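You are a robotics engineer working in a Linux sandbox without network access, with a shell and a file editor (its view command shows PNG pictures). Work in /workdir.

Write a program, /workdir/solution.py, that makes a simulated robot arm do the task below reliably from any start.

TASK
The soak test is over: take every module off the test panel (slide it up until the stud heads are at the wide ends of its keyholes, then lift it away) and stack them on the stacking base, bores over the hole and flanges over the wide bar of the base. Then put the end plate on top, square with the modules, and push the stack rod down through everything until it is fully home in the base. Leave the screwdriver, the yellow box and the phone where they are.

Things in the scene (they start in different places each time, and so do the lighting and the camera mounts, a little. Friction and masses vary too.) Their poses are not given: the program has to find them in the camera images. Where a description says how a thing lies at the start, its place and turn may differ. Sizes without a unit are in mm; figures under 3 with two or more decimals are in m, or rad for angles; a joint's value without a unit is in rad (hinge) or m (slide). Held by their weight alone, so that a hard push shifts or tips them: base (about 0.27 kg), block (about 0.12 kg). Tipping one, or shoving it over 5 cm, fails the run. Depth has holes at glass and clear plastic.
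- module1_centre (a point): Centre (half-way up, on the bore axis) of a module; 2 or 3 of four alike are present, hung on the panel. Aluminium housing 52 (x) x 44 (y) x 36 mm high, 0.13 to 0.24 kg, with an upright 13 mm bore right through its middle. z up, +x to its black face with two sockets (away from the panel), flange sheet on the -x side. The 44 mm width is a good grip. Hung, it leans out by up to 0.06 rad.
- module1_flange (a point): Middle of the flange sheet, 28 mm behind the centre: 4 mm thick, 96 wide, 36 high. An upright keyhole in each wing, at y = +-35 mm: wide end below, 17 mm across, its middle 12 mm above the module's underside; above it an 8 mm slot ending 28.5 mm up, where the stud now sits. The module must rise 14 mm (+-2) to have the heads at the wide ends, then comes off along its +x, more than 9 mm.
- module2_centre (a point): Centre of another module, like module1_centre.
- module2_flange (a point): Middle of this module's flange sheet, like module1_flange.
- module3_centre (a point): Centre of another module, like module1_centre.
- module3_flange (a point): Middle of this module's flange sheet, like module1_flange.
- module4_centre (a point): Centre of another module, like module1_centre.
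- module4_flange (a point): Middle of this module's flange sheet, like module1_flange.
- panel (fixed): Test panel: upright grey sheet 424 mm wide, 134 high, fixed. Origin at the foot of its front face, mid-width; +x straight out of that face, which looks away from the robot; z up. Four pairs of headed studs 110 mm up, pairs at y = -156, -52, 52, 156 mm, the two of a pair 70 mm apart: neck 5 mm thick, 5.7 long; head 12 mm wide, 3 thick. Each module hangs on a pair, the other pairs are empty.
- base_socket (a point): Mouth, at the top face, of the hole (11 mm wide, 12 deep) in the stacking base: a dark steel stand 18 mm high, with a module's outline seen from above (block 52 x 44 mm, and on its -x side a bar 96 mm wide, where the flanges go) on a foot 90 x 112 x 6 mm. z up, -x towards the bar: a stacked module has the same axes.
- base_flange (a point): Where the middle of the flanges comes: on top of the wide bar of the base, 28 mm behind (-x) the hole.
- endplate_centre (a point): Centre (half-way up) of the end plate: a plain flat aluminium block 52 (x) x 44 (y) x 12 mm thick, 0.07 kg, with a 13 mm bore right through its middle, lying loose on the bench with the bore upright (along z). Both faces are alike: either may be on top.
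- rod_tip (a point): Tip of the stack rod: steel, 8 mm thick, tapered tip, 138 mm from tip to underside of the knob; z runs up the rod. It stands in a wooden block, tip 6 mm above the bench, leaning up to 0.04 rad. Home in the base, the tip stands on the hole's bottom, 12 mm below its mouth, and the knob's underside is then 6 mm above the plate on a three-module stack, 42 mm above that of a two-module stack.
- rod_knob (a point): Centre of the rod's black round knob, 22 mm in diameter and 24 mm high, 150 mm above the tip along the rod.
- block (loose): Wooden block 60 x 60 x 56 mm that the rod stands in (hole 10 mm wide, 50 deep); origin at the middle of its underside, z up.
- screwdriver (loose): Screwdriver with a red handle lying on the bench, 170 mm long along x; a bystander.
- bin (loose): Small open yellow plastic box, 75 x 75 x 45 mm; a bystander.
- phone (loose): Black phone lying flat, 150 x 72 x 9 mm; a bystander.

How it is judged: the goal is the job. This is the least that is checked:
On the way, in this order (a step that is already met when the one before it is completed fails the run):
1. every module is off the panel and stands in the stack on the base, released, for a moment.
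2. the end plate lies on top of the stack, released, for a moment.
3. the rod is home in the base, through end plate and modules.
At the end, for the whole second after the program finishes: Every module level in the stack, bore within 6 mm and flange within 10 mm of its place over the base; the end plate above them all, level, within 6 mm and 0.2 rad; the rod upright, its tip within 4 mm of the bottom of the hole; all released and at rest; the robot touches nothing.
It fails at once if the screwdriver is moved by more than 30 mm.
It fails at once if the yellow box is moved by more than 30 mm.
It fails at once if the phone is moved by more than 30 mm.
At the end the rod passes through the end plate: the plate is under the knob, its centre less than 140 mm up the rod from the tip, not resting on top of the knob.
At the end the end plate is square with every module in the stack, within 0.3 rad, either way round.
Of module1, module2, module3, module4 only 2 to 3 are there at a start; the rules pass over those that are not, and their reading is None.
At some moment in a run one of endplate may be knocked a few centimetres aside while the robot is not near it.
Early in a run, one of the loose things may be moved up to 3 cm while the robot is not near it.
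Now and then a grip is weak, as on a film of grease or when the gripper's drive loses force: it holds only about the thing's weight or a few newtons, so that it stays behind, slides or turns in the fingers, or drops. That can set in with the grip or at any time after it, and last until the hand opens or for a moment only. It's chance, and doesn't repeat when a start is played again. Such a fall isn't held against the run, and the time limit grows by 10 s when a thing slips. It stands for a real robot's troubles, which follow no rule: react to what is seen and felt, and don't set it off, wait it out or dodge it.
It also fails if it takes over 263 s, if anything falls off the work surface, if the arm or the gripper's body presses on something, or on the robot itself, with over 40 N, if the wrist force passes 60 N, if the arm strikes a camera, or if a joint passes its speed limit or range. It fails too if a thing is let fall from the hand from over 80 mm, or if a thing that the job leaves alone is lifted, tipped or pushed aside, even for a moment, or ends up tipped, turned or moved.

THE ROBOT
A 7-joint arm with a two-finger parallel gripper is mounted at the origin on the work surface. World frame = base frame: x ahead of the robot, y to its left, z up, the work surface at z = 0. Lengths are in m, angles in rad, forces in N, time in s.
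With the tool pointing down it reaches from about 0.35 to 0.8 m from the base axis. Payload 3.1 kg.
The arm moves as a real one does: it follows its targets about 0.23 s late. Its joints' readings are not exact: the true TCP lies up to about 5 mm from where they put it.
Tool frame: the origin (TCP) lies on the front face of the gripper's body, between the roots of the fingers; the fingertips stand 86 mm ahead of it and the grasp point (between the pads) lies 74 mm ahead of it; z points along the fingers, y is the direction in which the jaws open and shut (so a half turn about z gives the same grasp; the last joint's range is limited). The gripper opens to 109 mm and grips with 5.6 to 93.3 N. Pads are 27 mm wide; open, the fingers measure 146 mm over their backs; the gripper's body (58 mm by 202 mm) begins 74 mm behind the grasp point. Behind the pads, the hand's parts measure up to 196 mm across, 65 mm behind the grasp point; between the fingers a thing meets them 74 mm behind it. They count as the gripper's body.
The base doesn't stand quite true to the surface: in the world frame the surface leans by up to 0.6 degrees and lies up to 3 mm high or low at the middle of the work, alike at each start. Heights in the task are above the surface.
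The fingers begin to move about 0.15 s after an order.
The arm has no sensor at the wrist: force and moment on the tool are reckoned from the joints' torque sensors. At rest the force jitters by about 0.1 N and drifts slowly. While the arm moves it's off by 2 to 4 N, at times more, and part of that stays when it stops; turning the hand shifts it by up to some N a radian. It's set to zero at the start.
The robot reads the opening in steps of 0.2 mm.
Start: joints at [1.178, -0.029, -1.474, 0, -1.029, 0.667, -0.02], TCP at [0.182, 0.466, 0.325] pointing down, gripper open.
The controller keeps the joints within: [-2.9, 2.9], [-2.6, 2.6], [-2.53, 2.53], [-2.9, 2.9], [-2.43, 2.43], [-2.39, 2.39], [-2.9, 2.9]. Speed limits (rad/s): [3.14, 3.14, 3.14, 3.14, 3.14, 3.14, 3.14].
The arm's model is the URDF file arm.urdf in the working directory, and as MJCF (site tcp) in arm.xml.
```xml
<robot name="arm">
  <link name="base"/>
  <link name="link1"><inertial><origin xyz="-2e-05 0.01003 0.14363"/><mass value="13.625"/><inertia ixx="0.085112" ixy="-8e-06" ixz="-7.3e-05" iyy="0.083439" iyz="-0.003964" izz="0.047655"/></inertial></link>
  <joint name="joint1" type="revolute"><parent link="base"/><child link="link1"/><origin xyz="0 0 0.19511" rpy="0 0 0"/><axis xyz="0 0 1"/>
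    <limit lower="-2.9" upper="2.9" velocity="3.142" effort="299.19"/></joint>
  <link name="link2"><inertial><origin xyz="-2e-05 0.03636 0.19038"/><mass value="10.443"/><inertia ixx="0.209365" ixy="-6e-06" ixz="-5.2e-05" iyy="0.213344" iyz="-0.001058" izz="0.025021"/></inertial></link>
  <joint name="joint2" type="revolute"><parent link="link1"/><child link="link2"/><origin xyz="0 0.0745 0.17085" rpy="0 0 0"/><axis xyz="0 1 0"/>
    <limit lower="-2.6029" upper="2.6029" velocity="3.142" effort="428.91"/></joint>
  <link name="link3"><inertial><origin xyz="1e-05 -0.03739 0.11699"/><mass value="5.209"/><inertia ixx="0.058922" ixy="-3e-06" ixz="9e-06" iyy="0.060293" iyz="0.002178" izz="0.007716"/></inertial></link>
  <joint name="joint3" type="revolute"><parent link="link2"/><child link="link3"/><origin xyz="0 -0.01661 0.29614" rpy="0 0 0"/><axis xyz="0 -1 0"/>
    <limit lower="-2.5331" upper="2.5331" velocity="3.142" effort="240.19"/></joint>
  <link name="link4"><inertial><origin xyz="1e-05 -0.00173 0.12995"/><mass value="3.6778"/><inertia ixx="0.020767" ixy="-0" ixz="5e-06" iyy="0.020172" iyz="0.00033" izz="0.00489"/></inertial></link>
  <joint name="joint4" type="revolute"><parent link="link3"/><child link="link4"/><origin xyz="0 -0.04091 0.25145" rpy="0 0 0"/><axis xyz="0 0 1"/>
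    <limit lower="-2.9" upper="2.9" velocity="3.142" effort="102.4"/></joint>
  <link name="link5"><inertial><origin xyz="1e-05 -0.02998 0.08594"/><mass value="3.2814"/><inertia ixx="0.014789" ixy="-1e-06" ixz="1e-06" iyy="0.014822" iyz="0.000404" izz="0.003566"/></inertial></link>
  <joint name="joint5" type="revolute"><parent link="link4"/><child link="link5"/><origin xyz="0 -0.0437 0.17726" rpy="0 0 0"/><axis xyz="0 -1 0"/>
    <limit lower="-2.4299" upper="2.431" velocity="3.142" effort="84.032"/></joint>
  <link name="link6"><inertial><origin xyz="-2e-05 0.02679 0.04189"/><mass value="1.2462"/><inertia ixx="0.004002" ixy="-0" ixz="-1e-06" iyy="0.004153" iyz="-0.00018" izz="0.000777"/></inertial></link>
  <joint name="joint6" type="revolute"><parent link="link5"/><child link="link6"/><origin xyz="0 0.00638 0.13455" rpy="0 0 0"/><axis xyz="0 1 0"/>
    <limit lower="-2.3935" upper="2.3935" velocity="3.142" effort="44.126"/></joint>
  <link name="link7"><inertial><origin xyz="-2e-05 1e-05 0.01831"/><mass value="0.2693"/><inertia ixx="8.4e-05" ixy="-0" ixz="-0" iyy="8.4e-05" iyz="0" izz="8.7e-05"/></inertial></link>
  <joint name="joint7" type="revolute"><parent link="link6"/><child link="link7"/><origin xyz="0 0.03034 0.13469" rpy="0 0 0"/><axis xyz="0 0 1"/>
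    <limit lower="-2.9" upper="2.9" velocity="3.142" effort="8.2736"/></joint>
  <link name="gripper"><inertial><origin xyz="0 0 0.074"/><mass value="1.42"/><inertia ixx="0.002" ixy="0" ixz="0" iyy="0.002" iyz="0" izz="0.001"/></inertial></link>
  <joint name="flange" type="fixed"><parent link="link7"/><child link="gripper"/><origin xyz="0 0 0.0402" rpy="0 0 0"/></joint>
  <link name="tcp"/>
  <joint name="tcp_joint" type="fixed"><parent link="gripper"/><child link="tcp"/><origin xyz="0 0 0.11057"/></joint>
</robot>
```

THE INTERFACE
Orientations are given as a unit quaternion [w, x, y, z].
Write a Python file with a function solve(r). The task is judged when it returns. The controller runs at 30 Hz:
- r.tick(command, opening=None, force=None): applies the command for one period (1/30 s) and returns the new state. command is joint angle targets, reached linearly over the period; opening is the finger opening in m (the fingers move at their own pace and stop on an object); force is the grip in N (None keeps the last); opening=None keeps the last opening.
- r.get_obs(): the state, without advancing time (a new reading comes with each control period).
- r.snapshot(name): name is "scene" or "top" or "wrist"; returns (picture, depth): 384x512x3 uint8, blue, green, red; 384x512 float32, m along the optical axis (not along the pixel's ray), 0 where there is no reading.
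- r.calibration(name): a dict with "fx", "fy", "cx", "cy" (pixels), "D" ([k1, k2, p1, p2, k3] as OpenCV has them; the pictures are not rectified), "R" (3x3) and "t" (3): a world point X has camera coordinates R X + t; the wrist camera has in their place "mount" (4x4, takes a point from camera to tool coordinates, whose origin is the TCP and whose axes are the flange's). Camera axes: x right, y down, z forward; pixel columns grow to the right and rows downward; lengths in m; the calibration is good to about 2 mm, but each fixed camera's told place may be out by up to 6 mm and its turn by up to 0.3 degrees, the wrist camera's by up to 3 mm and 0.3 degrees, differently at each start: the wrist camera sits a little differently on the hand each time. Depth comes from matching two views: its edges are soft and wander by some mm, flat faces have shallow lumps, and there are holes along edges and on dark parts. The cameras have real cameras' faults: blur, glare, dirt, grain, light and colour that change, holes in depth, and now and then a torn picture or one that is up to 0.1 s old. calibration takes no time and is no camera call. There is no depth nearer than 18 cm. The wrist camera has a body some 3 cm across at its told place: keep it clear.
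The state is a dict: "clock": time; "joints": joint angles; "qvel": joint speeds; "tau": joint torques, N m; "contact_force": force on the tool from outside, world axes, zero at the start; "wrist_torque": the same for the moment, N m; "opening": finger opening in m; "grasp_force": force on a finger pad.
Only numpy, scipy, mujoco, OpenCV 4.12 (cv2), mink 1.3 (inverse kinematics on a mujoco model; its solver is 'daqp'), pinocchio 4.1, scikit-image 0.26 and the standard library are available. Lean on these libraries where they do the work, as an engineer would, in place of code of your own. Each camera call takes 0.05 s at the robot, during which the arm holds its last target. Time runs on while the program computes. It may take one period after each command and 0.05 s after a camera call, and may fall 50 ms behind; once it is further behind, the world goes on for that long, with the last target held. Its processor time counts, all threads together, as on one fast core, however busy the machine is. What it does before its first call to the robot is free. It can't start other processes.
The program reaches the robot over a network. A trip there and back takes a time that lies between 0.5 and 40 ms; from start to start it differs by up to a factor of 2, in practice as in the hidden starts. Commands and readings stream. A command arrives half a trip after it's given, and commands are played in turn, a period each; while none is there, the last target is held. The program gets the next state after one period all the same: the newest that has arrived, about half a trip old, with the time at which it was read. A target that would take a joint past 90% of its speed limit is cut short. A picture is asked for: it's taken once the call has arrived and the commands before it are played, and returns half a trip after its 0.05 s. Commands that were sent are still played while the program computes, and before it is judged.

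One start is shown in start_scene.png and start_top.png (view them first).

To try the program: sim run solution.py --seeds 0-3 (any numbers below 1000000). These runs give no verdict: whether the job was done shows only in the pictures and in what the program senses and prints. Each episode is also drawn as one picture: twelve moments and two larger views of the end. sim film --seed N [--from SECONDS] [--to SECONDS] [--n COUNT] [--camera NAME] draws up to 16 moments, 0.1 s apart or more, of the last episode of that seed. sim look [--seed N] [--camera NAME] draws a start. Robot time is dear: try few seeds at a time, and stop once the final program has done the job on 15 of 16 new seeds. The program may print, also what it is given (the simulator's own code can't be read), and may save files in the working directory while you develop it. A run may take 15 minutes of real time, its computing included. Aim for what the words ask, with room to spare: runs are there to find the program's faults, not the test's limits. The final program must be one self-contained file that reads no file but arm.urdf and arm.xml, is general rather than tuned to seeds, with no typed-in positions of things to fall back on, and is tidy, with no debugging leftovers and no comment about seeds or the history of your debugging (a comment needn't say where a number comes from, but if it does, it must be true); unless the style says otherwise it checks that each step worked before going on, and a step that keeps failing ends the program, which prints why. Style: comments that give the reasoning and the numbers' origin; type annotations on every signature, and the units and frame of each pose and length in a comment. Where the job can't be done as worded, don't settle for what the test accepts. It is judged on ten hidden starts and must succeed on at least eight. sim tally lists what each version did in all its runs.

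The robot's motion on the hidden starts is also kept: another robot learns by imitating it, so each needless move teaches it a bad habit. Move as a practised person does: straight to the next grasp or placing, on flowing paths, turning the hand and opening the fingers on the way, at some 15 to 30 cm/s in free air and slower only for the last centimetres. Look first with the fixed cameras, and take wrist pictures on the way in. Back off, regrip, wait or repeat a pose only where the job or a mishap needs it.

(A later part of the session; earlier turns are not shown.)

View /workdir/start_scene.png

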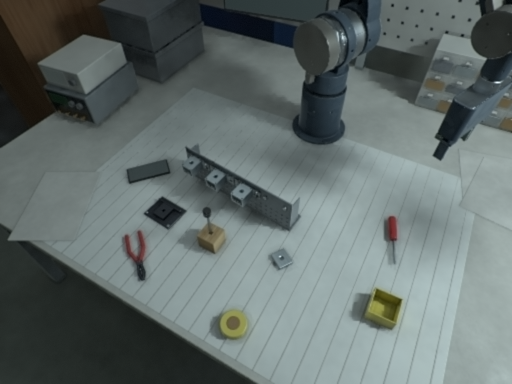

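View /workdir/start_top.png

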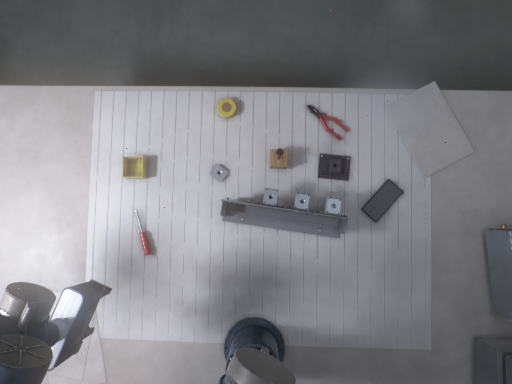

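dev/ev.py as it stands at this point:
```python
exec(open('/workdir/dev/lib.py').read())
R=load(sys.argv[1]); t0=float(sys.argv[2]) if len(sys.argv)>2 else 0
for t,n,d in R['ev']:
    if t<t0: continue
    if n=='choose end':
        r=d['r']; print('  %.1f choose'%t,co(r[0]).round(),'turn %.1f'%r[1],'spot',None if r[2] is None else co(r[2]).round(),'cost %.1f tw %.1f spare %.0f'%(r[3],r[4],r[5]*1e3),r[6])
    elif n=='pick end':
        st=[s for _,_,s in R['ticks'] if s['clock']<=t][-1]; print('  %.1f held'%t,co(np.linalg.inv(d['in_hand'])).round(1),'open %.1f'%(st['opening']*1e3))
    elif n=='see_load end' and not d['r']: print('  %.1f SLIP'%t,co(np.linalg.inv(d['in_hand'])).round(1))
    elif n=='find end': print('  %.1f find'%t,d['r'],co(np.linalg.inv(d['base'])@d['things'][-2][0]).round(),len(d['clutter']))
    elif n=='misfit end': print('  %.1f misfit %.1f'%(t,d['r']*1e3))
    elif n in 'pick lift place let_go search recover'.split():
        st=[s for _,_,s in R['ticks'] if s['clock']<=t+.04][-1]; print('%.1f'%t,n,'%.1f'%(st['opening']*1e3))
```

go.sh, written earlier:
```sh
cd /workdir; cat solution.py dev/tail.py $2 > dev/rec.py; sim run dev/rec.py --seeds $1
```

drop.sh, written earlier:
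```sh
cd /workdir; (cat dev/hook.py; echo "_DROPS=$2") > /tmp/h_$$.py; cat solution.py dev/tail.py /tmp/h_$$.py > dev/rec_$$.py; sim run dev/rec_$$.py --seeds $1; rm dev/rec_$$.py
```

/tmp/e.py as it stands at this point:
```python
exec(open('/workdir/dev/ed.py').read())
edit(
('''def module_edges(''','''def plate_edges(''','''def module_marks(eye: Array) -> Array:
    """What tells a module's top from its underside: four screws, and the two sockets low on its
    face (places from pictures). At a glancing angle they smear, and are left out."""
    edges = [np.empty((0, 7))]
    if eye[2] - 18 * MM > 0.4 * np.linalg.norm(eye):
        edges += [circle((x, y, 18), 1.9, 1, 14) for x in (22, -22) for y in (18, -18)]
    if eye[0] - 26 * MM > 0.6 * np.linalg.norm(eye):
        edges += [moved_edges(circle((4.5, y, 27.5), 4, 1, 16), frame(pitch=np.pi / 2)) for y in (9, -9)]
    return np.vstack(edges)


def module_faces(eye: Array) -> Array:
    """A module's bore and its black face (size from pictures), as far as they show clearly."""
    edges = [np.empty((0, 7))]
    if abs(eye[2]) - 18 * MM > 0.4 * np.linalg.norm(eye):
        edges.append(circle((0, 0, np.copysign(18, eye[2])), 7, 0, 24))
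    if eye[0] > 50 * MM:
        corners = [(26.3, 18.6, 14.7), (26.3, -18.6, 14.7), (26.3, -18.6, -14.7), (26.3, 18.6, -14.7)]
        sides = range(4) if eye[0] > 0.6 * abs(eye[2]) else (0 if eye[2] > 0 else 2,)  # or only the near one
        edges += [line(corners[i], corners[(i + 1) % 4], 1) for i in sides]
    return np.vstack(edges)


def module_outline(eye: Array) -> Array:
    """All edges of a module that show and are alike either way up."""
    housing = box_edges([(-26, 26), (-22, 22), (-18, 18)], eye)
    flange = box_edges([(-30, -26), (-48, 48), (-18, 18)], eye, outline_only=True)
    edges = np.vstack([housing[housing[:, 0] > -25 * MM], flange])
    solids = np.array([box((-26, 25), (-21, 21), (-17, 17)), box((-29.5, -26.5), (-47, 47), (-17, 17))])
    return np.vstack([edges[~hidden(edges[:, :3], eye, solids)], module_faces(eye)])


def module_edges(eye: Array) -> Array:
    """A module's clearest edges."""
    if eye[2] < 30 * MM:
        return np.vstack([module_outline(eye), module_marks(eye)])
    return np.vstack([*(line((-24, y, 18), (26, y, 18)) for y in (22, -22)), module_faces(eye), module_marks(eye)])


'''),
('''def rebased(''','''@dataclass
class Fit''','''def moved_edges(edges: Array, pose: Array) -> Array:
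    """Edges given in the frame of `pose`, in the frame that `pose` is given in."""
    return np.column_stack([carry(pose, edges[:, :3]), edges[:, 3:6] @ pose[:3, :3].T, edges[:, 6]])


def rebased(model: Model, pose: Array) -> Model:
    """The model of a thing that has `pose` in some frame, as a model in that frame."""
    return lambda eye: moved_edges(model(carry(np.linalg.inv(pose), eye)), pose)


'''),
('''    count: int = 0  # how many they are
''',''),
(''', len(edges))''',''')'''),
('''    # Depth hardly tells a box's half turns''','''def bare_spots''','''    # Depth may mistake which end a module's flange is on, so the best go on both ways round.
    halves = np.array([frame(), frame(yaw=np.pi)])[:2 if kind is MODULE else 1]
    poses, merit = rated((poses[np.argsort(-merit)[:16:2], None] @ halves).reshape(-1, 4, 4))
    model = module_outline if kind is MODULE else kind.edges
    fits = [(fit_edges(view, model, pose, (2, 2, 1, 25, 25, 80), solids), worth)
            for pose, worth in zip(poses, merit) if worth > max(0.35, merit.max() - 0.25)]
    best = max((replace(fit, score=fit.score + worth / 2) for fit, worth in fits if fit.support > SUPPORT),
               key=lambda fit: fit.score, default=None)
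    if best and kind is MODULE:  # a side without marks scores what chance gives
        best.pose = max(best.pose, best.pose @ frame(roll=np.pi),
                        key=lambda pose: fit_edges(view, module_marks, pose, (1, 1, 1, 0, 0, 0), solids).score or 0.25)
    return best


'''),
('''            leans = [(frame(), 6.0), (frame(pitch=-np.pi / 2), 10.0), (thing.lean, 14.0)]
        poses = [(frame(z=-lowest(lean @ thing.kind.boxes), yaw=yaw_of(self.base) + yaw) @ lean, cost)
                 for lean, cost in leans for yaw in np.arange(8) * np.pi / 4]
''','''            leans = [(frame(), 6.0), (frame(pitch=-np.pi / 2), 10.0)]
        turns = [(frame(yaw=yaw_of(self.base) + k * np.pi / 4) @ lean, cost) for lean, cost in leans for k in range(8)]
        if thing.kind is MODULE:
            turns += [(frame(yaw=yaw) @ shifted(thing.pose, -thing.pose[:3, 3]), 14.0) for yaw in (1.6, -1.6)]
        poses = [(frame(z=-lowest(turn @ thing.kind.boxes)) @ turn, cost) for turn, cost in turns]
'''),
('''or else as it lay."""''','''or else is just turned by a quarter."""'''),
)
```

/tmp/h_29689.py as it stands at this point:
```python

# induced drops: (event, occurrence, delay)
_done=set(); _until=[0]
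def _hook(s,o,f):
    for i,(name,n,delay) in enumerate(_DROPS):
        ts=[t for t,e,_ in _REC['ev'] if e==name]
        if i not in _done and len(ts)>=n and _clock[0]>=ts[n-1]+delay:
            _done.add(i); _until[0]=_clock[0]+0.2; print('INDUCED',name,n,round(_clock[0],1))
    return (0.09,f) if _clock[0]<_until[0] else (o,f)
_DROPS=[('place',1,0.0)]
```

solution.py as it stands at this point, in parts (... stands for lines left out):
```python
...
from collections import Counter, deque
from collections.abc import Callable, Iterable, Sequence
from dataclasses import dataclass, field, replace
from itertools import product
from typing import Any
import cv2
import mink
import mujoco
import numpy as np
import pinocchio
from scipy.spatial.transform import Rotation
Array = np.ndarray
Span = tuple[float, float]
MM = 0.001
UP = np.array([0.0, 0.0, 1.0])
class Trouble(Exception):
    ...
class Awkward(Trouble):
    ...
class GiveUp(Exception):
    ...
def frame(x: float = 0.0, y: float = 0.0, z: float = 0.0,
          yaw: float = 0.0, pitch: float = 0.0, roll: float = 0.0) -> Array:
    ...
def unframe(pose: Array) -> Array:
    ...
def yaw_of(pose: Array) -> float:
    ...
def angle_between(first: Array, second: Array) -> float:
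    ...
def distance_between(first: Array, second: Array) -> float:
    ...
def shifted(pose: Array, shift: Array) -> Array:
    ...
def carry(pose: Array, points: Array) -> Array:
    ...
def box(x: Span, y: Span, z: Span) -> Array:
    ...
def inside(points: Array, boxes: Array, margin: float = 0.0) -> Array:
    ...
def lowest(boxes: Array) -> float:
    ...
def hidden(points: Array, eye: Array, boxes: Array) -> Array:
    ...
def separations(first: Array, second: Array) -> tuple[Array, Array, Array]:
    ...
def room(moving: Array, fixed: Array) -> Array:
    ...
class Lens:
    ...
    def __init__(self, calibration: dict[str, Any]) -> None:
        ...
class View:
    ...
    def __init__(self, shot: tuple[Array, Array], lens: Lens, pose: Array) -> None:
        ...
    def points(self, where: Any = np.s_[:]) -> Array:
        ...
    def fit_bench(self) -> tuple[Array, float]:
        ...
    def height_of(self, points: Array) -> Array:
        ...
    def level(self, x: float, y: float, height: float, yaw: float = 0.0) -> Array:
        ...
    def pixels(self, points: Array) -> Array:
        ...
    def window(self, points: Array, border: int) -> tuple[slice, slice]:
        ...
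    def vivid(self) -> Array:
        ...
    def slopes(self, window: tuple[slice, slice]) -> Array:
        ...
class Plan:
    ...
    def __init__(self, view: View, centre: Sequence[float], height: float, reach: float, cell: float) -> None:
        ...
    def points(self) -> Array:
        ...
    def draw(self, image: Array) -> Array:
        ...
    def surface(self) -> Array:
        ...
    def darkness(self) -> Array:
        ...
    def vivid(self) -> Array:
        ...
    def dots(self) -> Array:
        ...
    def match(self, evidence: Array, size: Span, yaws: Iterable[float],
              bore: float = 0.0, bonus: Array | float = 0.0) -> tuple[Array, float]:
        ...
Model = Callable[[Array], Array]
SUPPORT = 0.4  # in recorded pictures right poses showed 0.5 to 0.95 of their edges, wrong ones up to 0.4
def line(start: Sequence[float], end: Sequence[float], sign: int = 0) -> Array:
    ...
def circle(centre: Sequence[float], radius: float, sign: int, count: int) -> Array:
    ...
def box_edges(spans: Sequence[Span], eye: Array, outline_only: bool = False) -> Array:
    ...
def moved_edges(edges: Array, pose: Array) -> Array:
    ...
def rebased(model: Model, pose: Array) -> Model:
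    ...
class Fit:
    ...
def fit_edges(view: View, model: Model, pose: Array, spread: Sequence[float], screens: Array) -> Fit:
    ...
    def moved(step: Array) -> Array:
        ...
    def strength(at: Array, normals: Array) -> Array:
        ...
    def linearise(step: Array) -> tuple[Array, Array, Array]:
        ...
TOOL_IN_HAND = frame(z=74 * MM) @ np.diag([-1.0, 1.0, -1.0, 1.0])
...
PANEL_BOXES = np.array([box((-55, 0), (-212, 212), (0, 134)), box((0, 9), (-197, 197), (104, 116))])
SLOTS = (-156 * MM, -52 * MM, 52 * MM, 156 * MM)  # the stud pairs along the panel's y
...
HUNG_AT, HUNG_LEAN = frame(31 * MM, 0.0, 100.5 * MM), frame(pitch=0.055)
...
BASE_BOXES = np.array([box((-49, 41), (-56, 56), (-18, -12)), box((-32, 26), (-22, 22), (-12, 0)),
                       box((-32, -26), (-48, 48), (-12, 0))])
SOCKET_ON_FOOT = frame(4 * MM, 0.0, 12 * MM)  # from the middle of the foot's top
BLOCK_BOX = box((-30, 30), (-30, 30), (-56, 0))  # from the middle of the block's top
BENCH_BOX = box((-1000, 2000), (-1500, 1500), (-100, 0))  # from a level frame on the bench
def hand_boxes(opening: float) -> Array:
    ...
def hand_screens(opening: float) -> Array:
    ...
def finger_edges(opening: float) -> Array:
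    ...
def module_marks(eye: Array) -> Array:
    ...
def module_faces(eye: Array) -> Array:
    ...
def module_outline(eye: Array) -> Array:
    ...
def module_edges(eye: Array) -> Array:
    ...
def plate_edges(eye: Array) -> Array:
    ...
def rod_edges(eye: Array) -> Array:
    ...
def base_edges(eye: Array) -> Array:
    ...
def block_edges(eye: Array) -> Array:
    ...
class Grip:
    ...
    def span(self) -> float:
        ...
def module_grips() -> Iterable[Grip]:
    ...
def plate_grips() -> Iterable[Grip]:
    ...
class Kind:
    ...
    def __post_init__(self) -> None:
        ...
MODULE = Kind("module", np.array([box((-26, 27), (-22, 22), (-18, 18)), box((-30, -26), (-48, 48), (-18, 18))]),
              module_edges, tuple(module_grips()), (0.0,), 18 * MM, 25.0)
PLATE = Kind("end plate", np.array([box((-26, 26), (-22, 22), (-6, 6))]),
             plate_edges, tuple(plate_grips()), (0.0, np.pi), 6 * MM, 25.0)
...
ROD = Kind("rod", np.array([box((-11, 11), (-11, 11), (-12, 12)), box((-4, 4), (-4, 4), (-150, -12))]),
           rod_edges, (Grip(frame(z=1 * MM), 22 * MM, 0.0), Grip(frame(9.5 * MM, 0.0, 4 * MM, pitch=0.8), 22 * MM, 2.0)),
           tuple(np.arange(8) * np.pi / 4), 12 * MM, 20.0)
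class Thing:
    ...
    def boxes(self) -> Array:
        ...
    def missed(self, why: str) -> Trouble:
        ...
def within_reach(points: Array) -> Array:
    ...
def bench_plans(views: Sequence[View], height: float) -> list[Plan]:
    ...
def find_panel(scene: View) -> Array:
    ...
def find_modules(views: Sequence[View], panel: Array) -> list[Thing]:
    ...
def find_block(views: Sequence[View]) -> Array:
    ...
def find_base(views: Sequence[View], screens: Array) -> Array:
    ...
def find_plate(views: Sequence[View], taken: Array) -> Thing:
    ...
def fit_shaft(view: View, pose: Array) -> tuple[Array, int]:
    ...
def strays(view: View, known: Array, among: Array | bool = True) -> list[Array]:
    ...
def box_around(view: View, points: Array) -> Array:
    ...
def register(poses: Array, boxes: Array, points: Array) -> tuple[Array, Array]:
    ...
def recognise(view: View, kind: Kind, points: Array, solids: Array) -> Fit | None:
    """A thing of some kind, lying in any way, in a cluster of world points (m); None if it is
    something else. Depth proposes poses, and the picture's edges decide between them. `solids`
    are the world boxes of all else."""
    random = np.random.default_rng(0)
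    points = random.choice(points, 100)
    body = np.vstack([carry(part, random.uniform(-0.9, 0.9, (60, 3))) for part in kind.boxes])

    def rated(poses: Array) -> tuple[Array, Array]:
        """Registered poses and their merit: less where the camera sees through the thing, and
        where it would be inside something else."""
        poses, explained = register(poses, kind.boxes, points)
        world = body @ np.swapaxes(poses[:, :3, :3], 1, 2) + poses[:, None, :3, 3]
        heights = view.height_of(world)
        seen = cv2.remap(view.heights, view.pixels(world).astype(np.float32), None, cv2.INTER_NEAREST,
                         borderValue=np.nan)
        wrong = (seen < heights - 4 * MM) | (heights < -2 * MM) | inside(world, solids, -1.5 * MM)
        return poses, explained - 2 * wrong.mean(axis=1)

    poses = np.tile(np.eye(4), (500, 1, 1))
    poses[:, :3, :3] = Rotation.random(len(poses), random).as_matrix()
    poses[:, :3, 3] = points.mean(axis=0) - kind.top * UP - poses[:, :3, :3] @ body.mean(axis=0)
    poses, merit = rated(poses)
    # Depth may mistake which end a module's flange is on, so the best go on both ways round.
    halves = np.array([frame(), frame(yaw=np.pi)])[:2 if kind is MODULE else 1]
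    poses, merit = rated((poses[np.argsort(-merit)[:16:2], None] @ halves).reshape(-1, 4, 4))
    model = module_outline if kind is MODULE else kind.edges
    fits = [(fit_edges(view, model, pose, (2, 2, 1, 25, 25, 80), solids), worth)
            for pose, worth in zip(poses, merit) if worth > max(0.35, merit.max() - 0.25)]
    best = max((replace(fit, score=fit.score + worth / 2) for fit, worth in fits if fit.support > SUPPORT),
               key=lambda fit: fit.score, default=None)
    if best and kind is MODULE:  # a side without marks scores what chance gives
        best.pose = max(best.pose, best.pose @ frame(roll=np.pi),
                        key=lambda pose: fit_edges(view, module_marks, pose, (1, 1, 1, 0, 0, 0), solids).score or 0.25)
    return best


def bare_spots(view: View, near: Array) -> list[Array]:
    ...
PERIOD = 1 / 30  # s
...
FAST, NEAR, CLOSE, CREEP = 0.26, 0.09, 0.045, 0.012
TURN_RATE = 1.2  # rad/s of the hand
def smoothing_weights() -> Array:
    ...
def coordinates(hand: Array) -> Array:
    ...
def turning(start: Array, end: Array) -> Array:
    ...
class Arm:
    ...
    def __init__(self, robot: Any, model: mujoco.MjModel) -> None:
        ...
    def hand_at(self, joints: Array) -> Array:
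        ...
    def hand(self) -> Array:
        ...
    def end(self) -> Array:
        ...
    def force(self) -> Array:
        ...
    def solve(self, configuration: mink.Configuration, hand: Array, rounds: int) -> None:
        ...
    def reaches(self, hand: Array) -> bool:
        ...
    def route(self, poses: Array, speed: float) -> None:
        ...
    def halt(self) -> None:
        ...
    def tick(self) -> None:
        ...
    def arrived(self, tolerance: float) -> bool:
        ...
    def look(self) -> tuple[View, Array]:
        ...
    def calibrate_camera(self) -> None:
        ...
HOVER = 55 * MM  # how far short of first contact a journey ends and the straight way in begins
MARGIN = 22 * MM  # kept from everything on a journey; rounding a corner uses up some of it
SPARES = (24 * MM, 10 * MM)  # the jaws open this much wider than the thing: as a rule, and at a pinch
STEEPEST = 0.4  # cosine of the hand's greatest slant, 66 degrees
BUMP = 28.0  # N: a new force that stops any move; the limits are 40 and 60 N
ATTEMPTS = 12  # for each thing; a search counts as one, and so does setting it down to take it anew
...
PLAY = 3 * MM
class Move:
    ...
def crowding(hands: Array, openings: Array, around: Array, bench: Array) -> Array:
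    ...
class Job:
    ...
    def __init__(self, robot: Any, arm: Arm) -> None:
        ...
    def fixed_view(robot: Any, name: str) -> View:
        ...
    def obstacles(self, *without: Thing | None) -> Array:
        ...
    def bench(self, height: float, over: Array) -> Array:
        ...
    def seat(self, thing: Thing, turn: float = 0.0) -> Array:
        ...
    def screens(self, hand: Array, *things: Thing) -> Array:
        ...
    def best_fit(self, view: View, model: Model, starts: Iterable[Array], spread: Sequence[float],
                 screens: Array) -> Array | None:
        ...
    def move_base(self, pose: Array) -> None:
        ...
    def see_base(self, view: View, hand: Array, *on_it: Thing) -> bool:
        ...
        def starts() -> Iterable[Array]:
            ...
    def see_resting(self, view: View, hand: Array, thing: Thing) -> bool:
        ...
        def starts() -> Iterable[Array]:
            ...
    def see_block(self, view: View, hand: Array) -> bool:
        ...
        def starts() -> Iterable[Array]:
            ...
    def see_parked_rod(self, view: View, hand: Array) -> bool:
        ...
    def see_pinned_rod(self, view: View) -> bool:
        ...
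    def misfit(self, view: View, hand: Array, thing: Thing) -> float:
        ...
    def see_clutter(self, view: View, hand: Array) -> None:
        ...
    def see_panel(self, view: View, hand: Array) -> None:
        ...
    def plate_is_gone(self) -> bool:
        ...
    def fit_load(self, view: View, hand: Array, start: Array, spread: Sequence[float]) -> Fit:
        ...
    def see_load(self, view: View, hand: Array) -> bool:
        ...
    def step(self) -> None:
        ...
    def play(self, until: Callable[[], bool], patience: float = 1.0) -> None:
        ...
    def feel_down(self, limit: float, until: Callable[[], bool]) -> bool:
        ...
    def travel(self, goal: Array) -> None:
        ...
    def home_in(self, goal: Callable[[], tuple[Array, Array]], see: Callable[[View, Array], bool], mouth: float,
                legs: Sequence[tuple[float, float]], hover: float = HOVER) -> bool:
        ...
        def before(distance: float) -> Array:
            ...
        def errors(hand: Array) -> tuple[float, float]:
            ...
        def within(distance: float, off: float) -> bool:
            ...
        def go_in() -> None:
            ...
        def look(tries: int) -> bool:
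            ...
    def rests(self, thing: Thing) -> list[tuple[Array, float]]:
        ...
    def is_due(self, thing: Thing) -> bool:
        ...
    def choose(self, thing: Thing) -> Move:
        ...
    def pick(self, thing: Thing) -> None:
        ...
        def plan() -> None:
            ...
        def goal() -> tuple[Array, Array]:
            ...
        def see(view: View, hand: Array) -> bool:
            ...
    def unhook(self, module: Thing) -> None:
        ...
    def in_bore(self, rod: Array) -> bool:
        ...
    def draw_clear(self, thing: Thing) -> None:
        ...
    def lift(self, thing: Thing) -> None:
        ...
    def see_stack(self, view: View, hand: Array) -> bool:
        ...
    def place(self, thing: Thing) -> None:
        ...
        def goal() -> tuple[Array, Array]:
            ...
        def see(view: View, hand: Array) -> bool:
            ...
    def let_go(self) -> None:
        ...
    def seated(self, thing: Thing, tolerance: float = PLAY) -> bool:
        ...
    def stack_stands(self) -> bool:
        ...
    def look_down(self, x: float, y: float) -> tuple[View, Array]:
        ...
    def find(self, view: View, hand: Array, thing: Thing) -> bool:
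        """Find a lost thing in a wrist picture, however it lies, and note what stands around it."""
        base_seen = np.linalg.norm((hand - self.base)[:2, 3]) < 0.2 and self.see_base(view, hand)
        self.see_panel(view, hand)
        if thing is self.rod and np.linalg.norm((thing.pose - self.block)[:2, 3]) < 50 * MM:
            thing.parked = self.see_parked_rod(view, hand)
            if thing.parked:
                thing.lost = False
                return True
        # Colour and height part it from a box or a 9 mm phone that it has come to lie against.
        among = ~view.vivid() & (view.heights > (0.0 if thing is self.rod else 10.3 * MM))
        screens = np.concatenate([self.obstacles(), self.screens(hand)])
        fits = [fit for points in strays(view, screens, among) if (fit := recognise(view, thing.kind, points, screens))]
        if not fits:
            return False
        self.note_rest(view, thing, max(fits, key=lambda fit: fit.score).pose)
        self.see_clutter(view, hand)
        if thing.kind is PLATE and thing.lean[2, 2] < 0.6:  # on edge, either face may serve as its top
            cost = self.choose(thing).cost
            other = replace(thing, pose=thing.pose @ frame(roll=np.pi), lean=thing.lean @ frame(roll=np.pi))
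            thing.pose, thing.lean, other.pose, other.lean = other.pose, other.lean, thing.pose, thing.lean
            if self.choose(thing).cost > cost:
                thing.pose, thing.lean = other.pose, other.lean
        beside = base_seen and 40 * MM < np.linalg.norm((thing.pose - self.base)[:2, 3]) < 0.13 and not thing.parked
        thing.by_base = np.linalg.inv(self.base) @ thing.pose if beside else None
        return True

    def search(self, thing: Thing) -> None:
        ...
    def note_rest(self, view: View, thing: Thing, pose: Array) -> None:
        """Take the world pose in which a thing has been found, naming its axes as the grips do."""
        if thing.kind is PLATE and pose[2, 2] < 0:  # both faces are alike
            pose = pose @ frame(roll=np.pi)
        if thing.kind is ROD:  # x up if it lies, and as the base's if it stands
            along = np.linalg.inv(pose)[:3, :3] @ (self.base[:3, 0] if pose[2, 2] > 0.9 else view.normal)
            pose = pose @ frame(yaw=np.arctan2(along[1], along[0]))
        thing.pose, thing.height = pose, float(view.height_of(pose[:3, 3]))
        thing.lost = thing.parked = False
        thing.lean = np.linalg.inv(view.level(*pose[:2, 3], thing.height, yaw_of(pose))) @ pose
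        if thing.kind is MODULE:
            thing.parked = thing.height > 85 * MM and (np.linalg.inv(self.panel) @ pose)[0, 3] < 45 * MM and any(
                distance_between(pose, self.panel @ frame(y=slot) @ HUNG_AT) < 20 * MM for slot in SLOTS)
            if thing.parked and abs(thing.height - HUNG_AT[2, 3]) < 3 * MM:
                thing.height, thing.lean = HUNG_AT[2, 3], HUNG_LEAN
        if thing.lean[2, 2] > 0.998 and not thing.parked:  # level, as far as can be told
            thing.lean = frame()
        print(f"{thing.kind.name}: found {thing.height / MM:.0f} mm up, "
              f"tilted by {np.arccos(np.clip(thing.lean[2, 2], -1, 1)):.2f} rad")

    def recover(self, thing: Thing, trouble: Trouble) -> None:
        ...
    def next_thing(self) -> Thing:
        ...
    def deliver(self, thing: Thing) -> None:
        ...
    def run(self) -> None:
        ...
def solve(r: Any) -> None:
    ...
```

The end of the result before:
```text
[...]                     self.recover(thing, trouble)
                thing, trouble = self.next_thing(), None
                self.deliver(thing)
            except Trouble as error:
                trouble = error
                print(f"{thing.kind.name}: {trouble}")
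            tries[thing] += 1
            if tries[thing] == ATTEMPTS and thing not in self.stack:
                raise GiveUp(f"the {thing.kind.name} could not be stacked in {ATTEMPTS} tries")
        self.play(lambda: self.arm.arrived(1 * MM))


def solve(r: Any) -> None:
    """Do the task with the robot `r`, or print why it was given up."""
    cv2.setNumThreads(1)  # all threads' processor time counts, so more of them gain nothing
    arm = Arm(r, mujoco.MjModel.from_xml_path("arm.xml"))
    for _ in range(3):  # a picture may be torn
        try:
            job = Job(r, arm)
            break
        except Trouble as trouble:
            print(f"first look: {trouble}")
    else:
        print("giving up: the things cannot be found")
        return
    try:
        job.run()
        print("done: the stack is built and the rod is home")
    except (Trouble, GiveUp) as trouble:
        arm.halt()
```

```bash
cd /workdir && sed -n 295,356p solution.py; echo ......; sed -n 880,1012p solution.py
```

```bash
cd /workdir && sed -n 1505,1635p solution.py; tail -5 solution.py; cat dev/go.sh dev/drop.sh dev/ed.py; cat dev/finds.py
```

```text
# Edges are an array with a row per edge point: its place (m) and direction in the thing's frame,
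# then +1 if the picture is brighter to its right as the camera sees it, -1 if darker, 0 if either.
# A model gives the edges that show from a camera position (m) in the thing's frame.

Model = Callable[[Array], Array]
SUPPORT = 0.4  # in recorded pictures right poses showed 0.5 to 0.95 of their edges, wrong ones up to 0.4


def line(start: Sequence[float], end: Sequence[float], sign: int = 0) -> Array:
    """Edge points about every 3 mm between two points (mm)."""
    start, end = np.array(start, float), np.array(end, float)
    length = np.linalg.norm(end - start)
    count = max(2, int(length / 3))
    places = start + np.outer((np.arange(count) + 0.5) / count, end - start)
    return np.column_stack([places * MM, np.tile([*(end - start) / length, sign], (count, 1))])


def circle(centre: Sequence[float], radius: float, sign: int, count: int) -> Array:
    """Edge points around a circle about z (mm); sign +1 is a dark spot seen from above."""
    angle = np.arange(count) * 2 * np.pi / count
    cos, sin, zero = np.cos(angle), np.sin(angle), np.zeros(count)
    places = centre + radius * np.column_stack([cos, sin, zero])
    return np.column_stack([places * MM, -sin, cos, zero, zero + sign])


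def box_edges(spans: Sequence[Span], eye: Array, outline_only: bool = False) -> Array:
    """The edges of a box (spans in mm) that show from `eye` (m, same frame)."""
    facing = [(eye[i] < low * MM, eye[i] > high * MM) for i, (low, high) in enumerate(spans)]
    edges = [np.empty((0, 7))]
    for along, i, j in ((0, 1, 2), (1, 2, 0), (2, 0, 1)):
        for a, b in np.ndindex(2, 2):
            if facing[i][a] != facing[j][b] or (facing[i][a] and not outline_only):
                ends = np.zeros((2, 3))
                ends[:, along], ends[:, i], ends[:, j] = spans[along], spans[i][a], spans[j][b]
                edges.append(line(*ends))
    return np.vstack(edges)


def moved_edges(edges: Array, pose: Array) -> Array:
    """Edges given in the frame of `pose`, in the frame that `pose` is given in."""
    return np.column_stack([carry(pose, edges[:, :3]), edges[:, 3:6] @ pose[:3, :3].T, edges[:, 6]])


def rebased(model: Model, pose: Array) -> Model:
    """The model of a thing that has `pose` in some frame, as a model in that frame."""
    return lambda eye: moved_edges(model(carry(np.linalg.inv(pose), eye)), pose)


@dataclass
class Fit:
    """Result of an edge fit."""

    pose: Array
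    support: float  # share of the visible edge points at which the picture has an edge
    score: float  # 0 to 1: their mean edge strength, to compare poses by


def fit_edges(view: View, model: Model, pose: Array, spread: Sequence[float], screens: Array) -> Fit:
    """Shift a thing from a world pose until its edges lie on the picture's. `spread` is how far
    it may be off along (mm) and about (mrad) its x, y, z; `screens` are world boxes that may
    hide parts of it."""
    spread = np.array(spread) * MM
......
    def __init__(self, robot: Any, model: mujoco.MjModel) -> None:
        self.robot = robot
        self.state = robot.get_obs()
        self.scratch, self.target = mink.Configuration(model), mink.Configuration(model)
        self.target.update(self.state["joints"])
        self.reach = mink.FrameTask("tcp", "site", position_cost=1.0, orientation_cost=0.5)
        # The spare joint keeps elbow and wrist bent about as they are at the start.
        self.posture = mink.PostureTask(model, cost=np.array([0.1, 0.1, 1.5, 1, 1, 1, 0.1]) * 1e-3)
        self.posture.set_target(self.state["joints"])
        self.weights = smoothing_weights()
        self.queue: deque[Array] = deque()  # waypoints to come, one a period, as `coordinates`
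        self.recent = np.tile(coordinates(self.hand), (len(self.weights), 1))  # the last ones played
        self.opening, self.grip_force = float(self.state["opening"]), MODULE.force  # orders: m, N
        self.idle_force = np.array(self.state["contact_force"])  # N, world: what the sensing is off by
        calibration = robot.calibration("wrist")
        self.lens = Lens(calibration)
        self.mount = TOOL_IN_HAND @ calibration["mount"]  # the wrist camera in the hand frame

    def hand_at(self, joints: Array) -> Array:
        """World pose of the hand at some joint angles (rad)."""
        self.scratch.update(joints)
        return self.scratch.get_transform_frame_to_world("tcp", "site").as_matrix() @ np.linalg.inv(TOOL_IN_HAND)

    @property
    def hand(self) -> Array:
        """World pose of the hand by the joint readings."""
        return self.hand_at(self.state["joints"])

    @property
    def end(self) -> Array:
        """World pose of the hand when the queue has run out."""
        return frame(*(self.queue[-1] if self.queue else self.recent[0]))

    @property
    def force(self) -> Array:
        """Force (N, world) on the hand that has come up in about the last second."""
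        return self.state["contact_force"] - self.idle_force

    def solve(self, configuration: mink.Configuration, hand: Array, rounds: int) -> None:
        """Move a configuration towards the joint angles for a world pose of the hand."""
        self.reach.set_target(mink.SE3.from_matrix(hand @ TOOL_IN_HAND))
        for _ in range(rounds):
            step = mink.solve_ik(configuration, [self.reach, self.posture], 1.0, "daqp", damping=1e-5)
            configuration.integrate_inplace(step * min(1.0, 0.3 / (np.abs(step).max() + 1e-9)), 1.0)

    def reaches(self, hand: Array) -> bool:
        """Whether the arm gets to a world pose of the hand and to the way in above it, with its
        joints 0.15 rad short of their stops and the elbow still bent, as near full stretch the
        joints race. The plain case, pointing down, needs no working out."""
        if hand[2, 2] > 0.99 and abs(yaw_of(hand)) < 1.8 and 0.38 < np.hypot(*hand[:2, 3]) < 0.72:
            return True
        self.scratch.update(self.target.q)
        above = hand @ frame(z=80 * MM)
        for waypoint in np.linspace(self.recent[0], coordinates(above), 5)[1:-1]:
            self.solve(self.scratch, frame(*waypoint), 2)
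        for pose in (above, hand):
            self.solve(self.scratch, pose, 5)
            joints = self.scratch.q
            free = (np.abs(joints) < self.scratch.model.jnt_range[:, 1] - 0.15).all() and joints[2] < -0.3
            if not free or distance_between(self.hand_at(joints), pose) > 2 * MM:
                return False
        return True

    def route(self, poses: Array, speed: float) -> None:
        """Queue straight legs through one or more world poses of the hand, at `speed` (m/s)."""
        way = coordinates(np.array([self.end, *np.reshape(poses, (-1, 4, 4))]))
        legs = np.diff(way, axis=0)
        times = np.cumsum([0, *np.maximum(np.linalg.norm(legs[:, :3], axis=1) / speed,
                                          np.linalg.norm(legs[:, 3:], axis=1) / TURN_RATE) + 1e-9])
        ticks = np.linspace(0, times[-1], max(1, int(times[-1] / PERIOD + 0.7)) + 1)[1:]
        self.queue.extend(np.column_stack([np.interp(ticks, times, column) for column in way.T]))

    def halt(self) -> None:
        """Stop at once where the hand is, which also takes back any pressure."""
        self.queue.clear()
        self.recent[:] = coordinates(self.hand)

    def tick(self) -> None:
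        """Play one period."""
        self.recent = np.vstack([self.queue.popleft() if self.queue else self.recent[0], self.recent[:-1]])
        hand = frame(*self.weights @ self.recent)
        self.solve(self.target, hand, 2)
        if distance_between(self.hand_at(self.target.q), hand) > 8 * MM:
            self.halt()
            raise Trouble("the way leads out of the arm's reach")
        self.state = self.robot.tick(self.target.q, self.opening, self.grip_force)
        self.idle_force += self.force * PERIOD

    def arrived(self, tolerance: float) -> bool:
        """Whether the queue has run out and the hand is within `tolerance` (m) of its end."""
        return not self.queue and distance_between(self.hand, self.end) < tolerance

    def look(self) -> tuple[View, Array]:
        """A wrist picture, and the world pose of the hand when it was taken."""
        before = self.state
        shot = self.robot.snapshot("wrist")
        self.state = self.robot.get_obs()
        # Pictures taken on the move showed that they date from the start of the camera's 0.05 s.
        share = 1 - 0.05 / max(self.state["clock"] - before["clock"], 0.05)
        hand = self.hand_at(before["joints"] + share * (self.state["joints"] - before["joints"]))
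        return View(shot, self.lens, hand @ self.mount), hand

    def calibrate_camera(self) -> None:
        """Correct the wrist camera's place on the hand by where it sees the fingers."""
        view, hand = self.look()
        fit = fit_edges(view, lambda eye: finger_edges(self.state["opening"]), hand, (2, 2, 2, 0, 0, 0),
                        hand @ hand_screens(self.opening)[-1:])
        if fit.support < 0.6:
            raise Trouble("the wrist camera does not show the fingers")
        self.mount = np.linalg.inv(fit.pose) @ view.pose


# ------------------------------------------------------------------------------ the job

HOVER = 55 * MM  # how far short of first contact a journey ends and the straight way in begins
MARGIN = 22 * MM  # kept from everything on a journey; rounding a corner uses up some of it
SPARES = (24 * MM, 10 * MM)  # the jaws open this much wider than the thing: as a rule, and at a pinch
STEEPEST = 0.4  # cosine of the hand's greatest slant, 66 degrees
BUMP = 28.0  # N: a new force that stops any move; the limits are 40 and 60 N
ATTEMPTS = 12  # for each thing; a search counts as one, and so does setting it down to take it anew
# How far off its seat a thing may be. The 13 mm bores leave the 8 mm rod 2.5 mm a side, and its
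# tapered tip draws in a little more.
PLAY = 3 * MM


@dataclass
class Move:
    """How a thing is to be held, and where it is to go."""

    grip: Grip
    spare: float = SPARES[0]  # m
    tight: bool = False  # the hand has little room where it takes the thing
    turn: float = 0.0  # rad about z on the stack
```

```text
                self.see_base(view, hand, thing)
                thing.pose = self.base @ thing.by_base
                return True
            if not (self.see_parked_rod(view, hand) if thing is self.rod and thing.parked
                    else self.see_resting(view, hand, thing)):
                return False
            if distance_between(hand, goal()[0]) > mouth + 35 * MM and thing.kind is not ROD:
                if not thing.parked:
                    self.step()
                    self.see_clutter(view, hand)
                self.step()
                plan()
            return True

        plan()
        # The fingertips, 12 mm ahead of the grasp point, draw level with the thing here.
        mouth = 12 * MM - lowest(frame(roll=np.pi) @ np.linalg.inv(self.move.grip.hand) @ thing.kind.boxes)
        hanging = thing.kind is MODULE and thing.parked  # nothing is near under the fingertips
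        legs = [(0.0, NEAR)] if hanging else [(mouth + 28 * MM, NEAR), (3 * MM, CLOSE), (0.0, 1.5 * CREEP)]
        if not self.home_in(goal, see, mouth, legs, HOVER * (2 if self.move.tight and not hanging else 1)):
            raise thing.missed("the wrist camera does not show it where it should be")
        # The fingers take 0.3 s to arrive, so they may start while the hand settles.
        if self.feel_down(8.0, lambda: self.arm.arrived(3 * MM)) and distance_between(self.arm.hand, goal()[0]) > 5 * MM:
            raise thing.missed("the fingers landed on something")
        if thing is self.rod and self.plate in self.stack and self.plate_is_gone():
            self.stack.remove(self.plate)
            raise self.plate.missed("it must wait, as the end plate is no longer on the stack")
        grip = self.move.grip
        self.arm.opening, self.arm.grip_force = 0.0, thing.kind.force
        self.play(lambda: self.arm.state["grasp_force"] > 0.7 * thing.kind.force, patience=0.8)
        opening = self.arm.state["opening"]
        if not grip.width - 2.5 * MM < opening < grip.span + 2.5 * MM:
            raise thing.missed(f"the fingers closed to {opening / MM:.0f} mm, not {grip.width / MM:.0f}")
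        if self.arm.state["grasp_force"] < 0.5 * thing.kind.force:
            raise Trouble("the grip does not build up")
        # The pads centre it. Along them it stays as it was found, but for the height, which this
        # picture at rest tells better than those taken on the move.
        view, hand = self.arm.look()
        found = shifted(goal()[0], (thing.height - view.height_of(thing.pose[:3, 3])) * UP)
        x, _, z, _, pitch, _ = unframe(np.linalg.inv(hand) @ found)
        self.held, self.in_hand = thing, frame(x, 0.0, z, pitch=pitch) @ np.linalg.inv(grip.hand)
        self.closed, self.weakened, self.slipped, thing.by_base = self.arm.state["opening"], False, False, None
        # Taken askew it mostly stays so, wedged by friction, but it may have turned part of the way.
        shares, spread = ((0.0, 0.5, 1.0), (2.5, 2.5, 0, 0, 0, 100)) if grip.twist else ((0.0,), (1, 0.5, 0, 0, 0, 0))
        fit = max((self.fit_load(view, hand, self.in_hand @ frame(yaw=share * grip.twist), spread) for share in shares),
                  key=lambda fit: fit.score)
        if fit.support > SUPPORT:
            self.in_hand = fit.pose

    def unhook(self, module: Thing) -> None:
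        """Slide the held module up to the wide ends of its keyholes and draw it off the studs."""
        hung, (out, _, up) = self.arm.end, self.panel[:3, :3].T
        # Leaning, it gains 0.8 mm of play between panel and stud heads on the way up; take half.
        raised = shifted(hung, (14 * MM + HUNG_AT[2, 3] - module.height) * up + 0.4 * MM * out)
        try:
            self.arm.route(raised, 0.05)
            self.play(lambda: self.arm.arrived(0.8 * MM))
            if self.arm.state["grasp_force"] < 0.5 * MODULE.force:
                raise Trouble("the grip has gone weak")
            gripped = self.in_hand
            if not any(self.see_load(*self.arm.look()) for _ in range(2)) or distance_between(gripped, self.in_hand) > 2.5 * MM:
                raise Trouble("it did not rise with the fingers")
            self.arm.route(shifted(raised, 22 * MM * out), 0.06)  # the heads stand 9 mm out
            self.play(lambda: not self.arm.queue)
        except Trouble:
            if self.held:  # hang it back, so that it can be let go
                self.arm.route(raised, CLOSE)
                self.arm.route(hung, 1.5 * CREEP)
                self.feel_down(5.0, lambda: self.arm.arrived(1 * MM))
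                self.held = None
            raise
        module.parked = False

    def in_bore(self, rod: Array) -> bool:
        """Whether the rod, at a world pose, has its tip in the stack or just over it."""
        x, y, z = carry(np.linalg.inv(self.base) @ rod, -150 * MM * UP)
        return np.hypot(x, y) < 8 * MM and z < (len(self.modules) * 36 + 30) * MM

    def draw_clear(self, thing: Thing) -> None:
        """Start the held thing upward. From a tight place it goes right out, slowly and on the
        slant that best misses walls and the studs above."""
        start, around = self.arm.end, np.concatenate([self.obstacles(thing), self.clutter])
        load = start @ self.in_hand @ thing.kind.boxes
        if not self.move.tight and room(shifted(load, 15 * MM * UP), around).min() > 10 * MM:
            self.arm.route(shifted(start, 15 * MM * UP), 1.5 * NEAR)
            return
        boxes = np.concatenate([start @ hand_boxes(self.closed)[:5], load])
        near = around[room(boxes, around).min(axis=0) < 0.1]
        slants = [UP + slope * (self.panel @ frame(yaw=k * np.pi / 4))[:3, 0] for slope in (0.1, 0.25) for k in range(8)]
        ways = np.array([UP, *slants]) * max(0.14 - lowest(load), 30 * MM)  # to just over the panel
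        moved = np.array([[shifted(boxes, share * way) for share in np.linspace(0.1, 1, 7)] for way in ways])
        pinch = np.sum(np.maximum(8 * MM - room(moved, near), 0) ** 2, axis=(1, 2, 3))
        self.arm.route(shifted(start, ways[pinch.argmin()]), NEAR)
        self.move.tight = False

    def lift(self, thing: Thing) -> None:
        """Free the held thing from where it is; the journey flows on from there."""
        pose = self.arm.end @ self.in_hand
        if thing.kind is MODULE and thing.parked:
            self.unhook(thing)
        elif thing.parked or (thing.kind is ROD and self.in_bore(pose)):
            # Draw the rod out until its tip is 18 mm clear, bringing it upright so that it doesn't bind.
            mouth = self.block if thing.parked else self.base @ frame(z=(len(self.modules) * 36 + 12) * MM)
            upright = mouth @ frame(z=168 * MM, yaw=yaw_of(pose) - yaw_of(mouth))
            self.arm.route(upright @ np.linalg.inv(self.in_hand), 0.12 if thing.parked else NEAR)
            self.play(lambda: not self.arm.queue)
            thing.parked = False
        else:
            self.draw_clear(thing)
        if thing is self.boxed_in:
            self.boxed_in = None

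    def see_stack(self, view: View, hand: Array) -> bool:
        """Find the base in a wrist picture, or if that is hidden, the top of the stack."""
        if self.see_base(view, hand):
            return True
        if not self.stack:
            return False
        top, was = self.stack[-1], self.stack[-1].pose
        if not self.see_resting(view, hand, top):
            return False
        shift, top.pose = (top.pose - was)[:3, 3], was
        self.move_base(shifted(self.base, shift))
        return True

    def place(self, thing: Thing) -> None:
        """Carry the held thing to its place and lower it until it is felt to rest there."""
        spot, doubts = self.move.spot, 0
        # A rod that keeps stopping short is tried 2 mm to each side in turn.
        nudge = frame(yaw=self.snags * np.pi / 2)[:3, 0] * 2 * MM * (thing.kind is ROD and self.snags > 1)

        job.run()
        print("done: the stack is built and the rod is home")
    except (Trouble, GiveUp) as trouble:
        arm.halt()
        print(f"giving up: {trouble}")
cd /workdir; cat solution.py dev/tail.py $2 > dev/rec.py; sim run dev/rec.py --seeds $1
cd /workdir; (cat dev/hook.py; echo "_DROPS=$2") > /tmp/h_$$.py; cat solution.py dev/tail.py /tmp/h_$$.py > dev/rec_$$.py; sim run dev/rec_$$.py --seeds $1; rm dev/rec_$$.py
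def edit(*pairs,f='/workdir/solution.py'):
    s=open(f).read()
    for p in pairs:
        if len(p)==2:
            assert s.count(p[0])==1,(s.count(p[0]),p[0][:80]); s=s.replace(p[0],p[1])
        else:
            assert s.count(p[0])==1,(s.count(p[0]),p[0][:80]); a=s.index(p[0]); b=s.index(p[1],a); s=s[:a]+p[2]+s[b:]
    open(f,'w').write(s)
exec(open('/workdir/dev/lib.py').read())
ims=[]
for k in sys.argv[1:]:
    R=load(k); c=0
    for t,n,d in R['ev']:
        if n=='find end' and c<4:
            c+=1; i=max(i for i,s in enumerate(R['shots']) if s[2]<=t); v=view(R,i)
            F=[f for f in R['fits'] if f['shot']==i and f['spread'][5]==80]
            print(k,t,[(round(f['support'],2),round(f['score'],2),int(f['vis'].sum()),round(float(f['pose'][2,2]),1),round(yaw_of(f['pose']),1)) for f in F])
            if F: f=max(F,key=lambda f:f['score']); ims.append(crop(v,f['px'],f['vis'],f'{k} {t:.1f}',480))
            else: ims.append(cv2.resize(v.colour.astype(np.uint8),(480,480)))
tile(ims,4)
```

```bash
cd /workdir && cat > /tmp/e.py <<'EOF'
exec(open('/workdir/dev/ed.py').read())
edit(
("""        fits = [fit for points in strays(view, screens, among) if (fit := recognise(view, thing.kind, points, screens))]
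        if not fits:
            return False
        self.note_rest(view, thing, max(fits, key=lambda fit: fit.score).pose)
""","""        # In recorded pictures modules scored from 0.95 and their look-alikes up to 0.8; the plate
        # scored from 1.0 lying and about 0.7 on edge.
        best = Fit(thing.pose, 0.0, 0.85 if thing.kind is MODULE else 0.6)
        for points in sorted(strays(view, screens, among), key=lambda p: np.linalg.norm(p.mean(axis=0) - thing.pose[:3, 3])):
            best = max(best, recognise(view, thing.kind, points, screens) or best, key=lambda fit: fit.score)
            if best.score > 0.95:
                break
        if not best.support:
            return False
        self.note_rest(view, thing, best.pose)
"""),
("np.tile(np.eye(4), (500, 1, 1))","np.tile(np.eye(4), (400, 1, 1))"),
("""        thing.lean = np.linalg.inv(view.level(*pose[:2, 3], thing.height, yaw_of(pose))) @ pose
""","""        level = view.level(*pose[:2, 3], thing.height, yaw_of(pose))
        thing.lean = np.linalg.inv(level) @ pose
"""),
("""        if thing.lean[2, 2] > 0.998 and not thing.parked:  # level, as far as can be told
            thing.lean = frame()
""","""        # The tilt is good to 0.06 rad, at worst 0.1; but flat on the bench a thing can only be level.
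        flat = thing.kind is not ROD and abs(thing.height - thing.kind.top) < 2 * MM
        if thing.lean[2, 2] > (0.993 if flat else 0.998) and not thing.parked:
            thing.pose, thing.lean = level, frame()
"""))
EOF
python3 /tmp/e.py && cat dev/hook.py && bash dev/drop.sh 0 "[('place',1,0.0)]"
```

```text

# induced drops: (event, occurrence, delay)
_done=set(); _until=[0]
def _hook(s,o,f):
    for i,(name,n,delay) in enumerate(_DROPS):
        ts=[t for t,e,_ in _REC['ev'] if e==name]
        if i not in _done and len(ts)>=n and _clock[0]>=ts[n-1]+delay:
            _done.add(i); _until[0]=_clock[0]+0.2; print('INDUCED',name,n,round(_clock[0],1))
    return (0.09,f) if _clock[0]<_until[0] else (o,f)
seed 0: ran (42.52 s, 0.62 s of it while the program computed)
  peaks (forces smoothed over 0.04 s; joint_speed as a share of its limit): {'wrist_N': 10.17, 'joint_speed': 0.25}
  printed:
    INDUCED place 1 5.4
    module: it slipped out of the fingers
    module: found 18 mm up, tilted by 0.00 rad
    module: 1.6 mm from its seat
    module: 0.4 mm from its seat
    end plate: 0.8 mm from its seat
    rod: 0.1 mm from its seat
    end plate: 1.3 mm from its seat
    done: the stack is built and the rod is home
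    record 25 t 41.1
seed 0 drawn, picture: /workdir/pics/film_58_0.png
1 run
```

View /workdir/pics/film_58_0.png

```bash
cd /workdir && python3 dev/ev.py 25 | head -80
```

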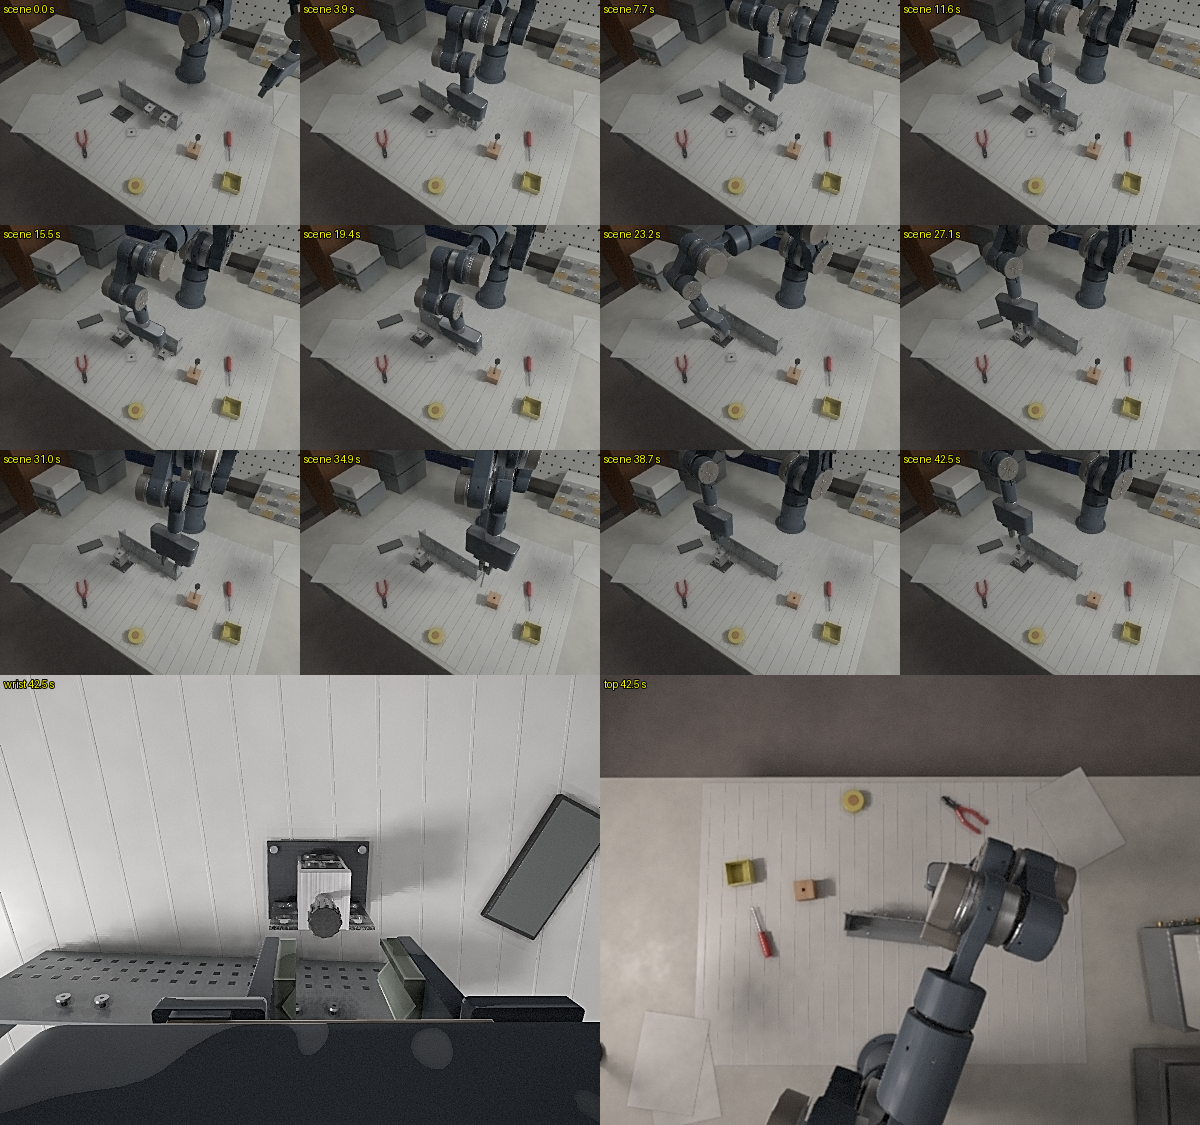

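```text
  0.0 choose [ 0.  0.  2.  0. -0.  0.] turn 0.0 spot None cost 1.4 tw 0.0 spare 24 False
  0.0 choose [ 0.  0.  2.  0. -0.  0.] turn 0.0 spot None cost 1.4 tw 0.0 spare 24 False
Traceback (most recent call last):
  File "/workdir/dev/ev.py", line 13, in <module>
    st=[s for _,_,s in R['ticks'] if s['clock']<=t+.04][-1]; print('%.1f'%t,n,'%.1f'%(st['opening']*1e3))
       ~~~~~~~~~~~~~~~~~~~~~~~~~~~~~~~~~~~~~~~~~~~~~~~~^^^^
IndexError: list index out of range
```

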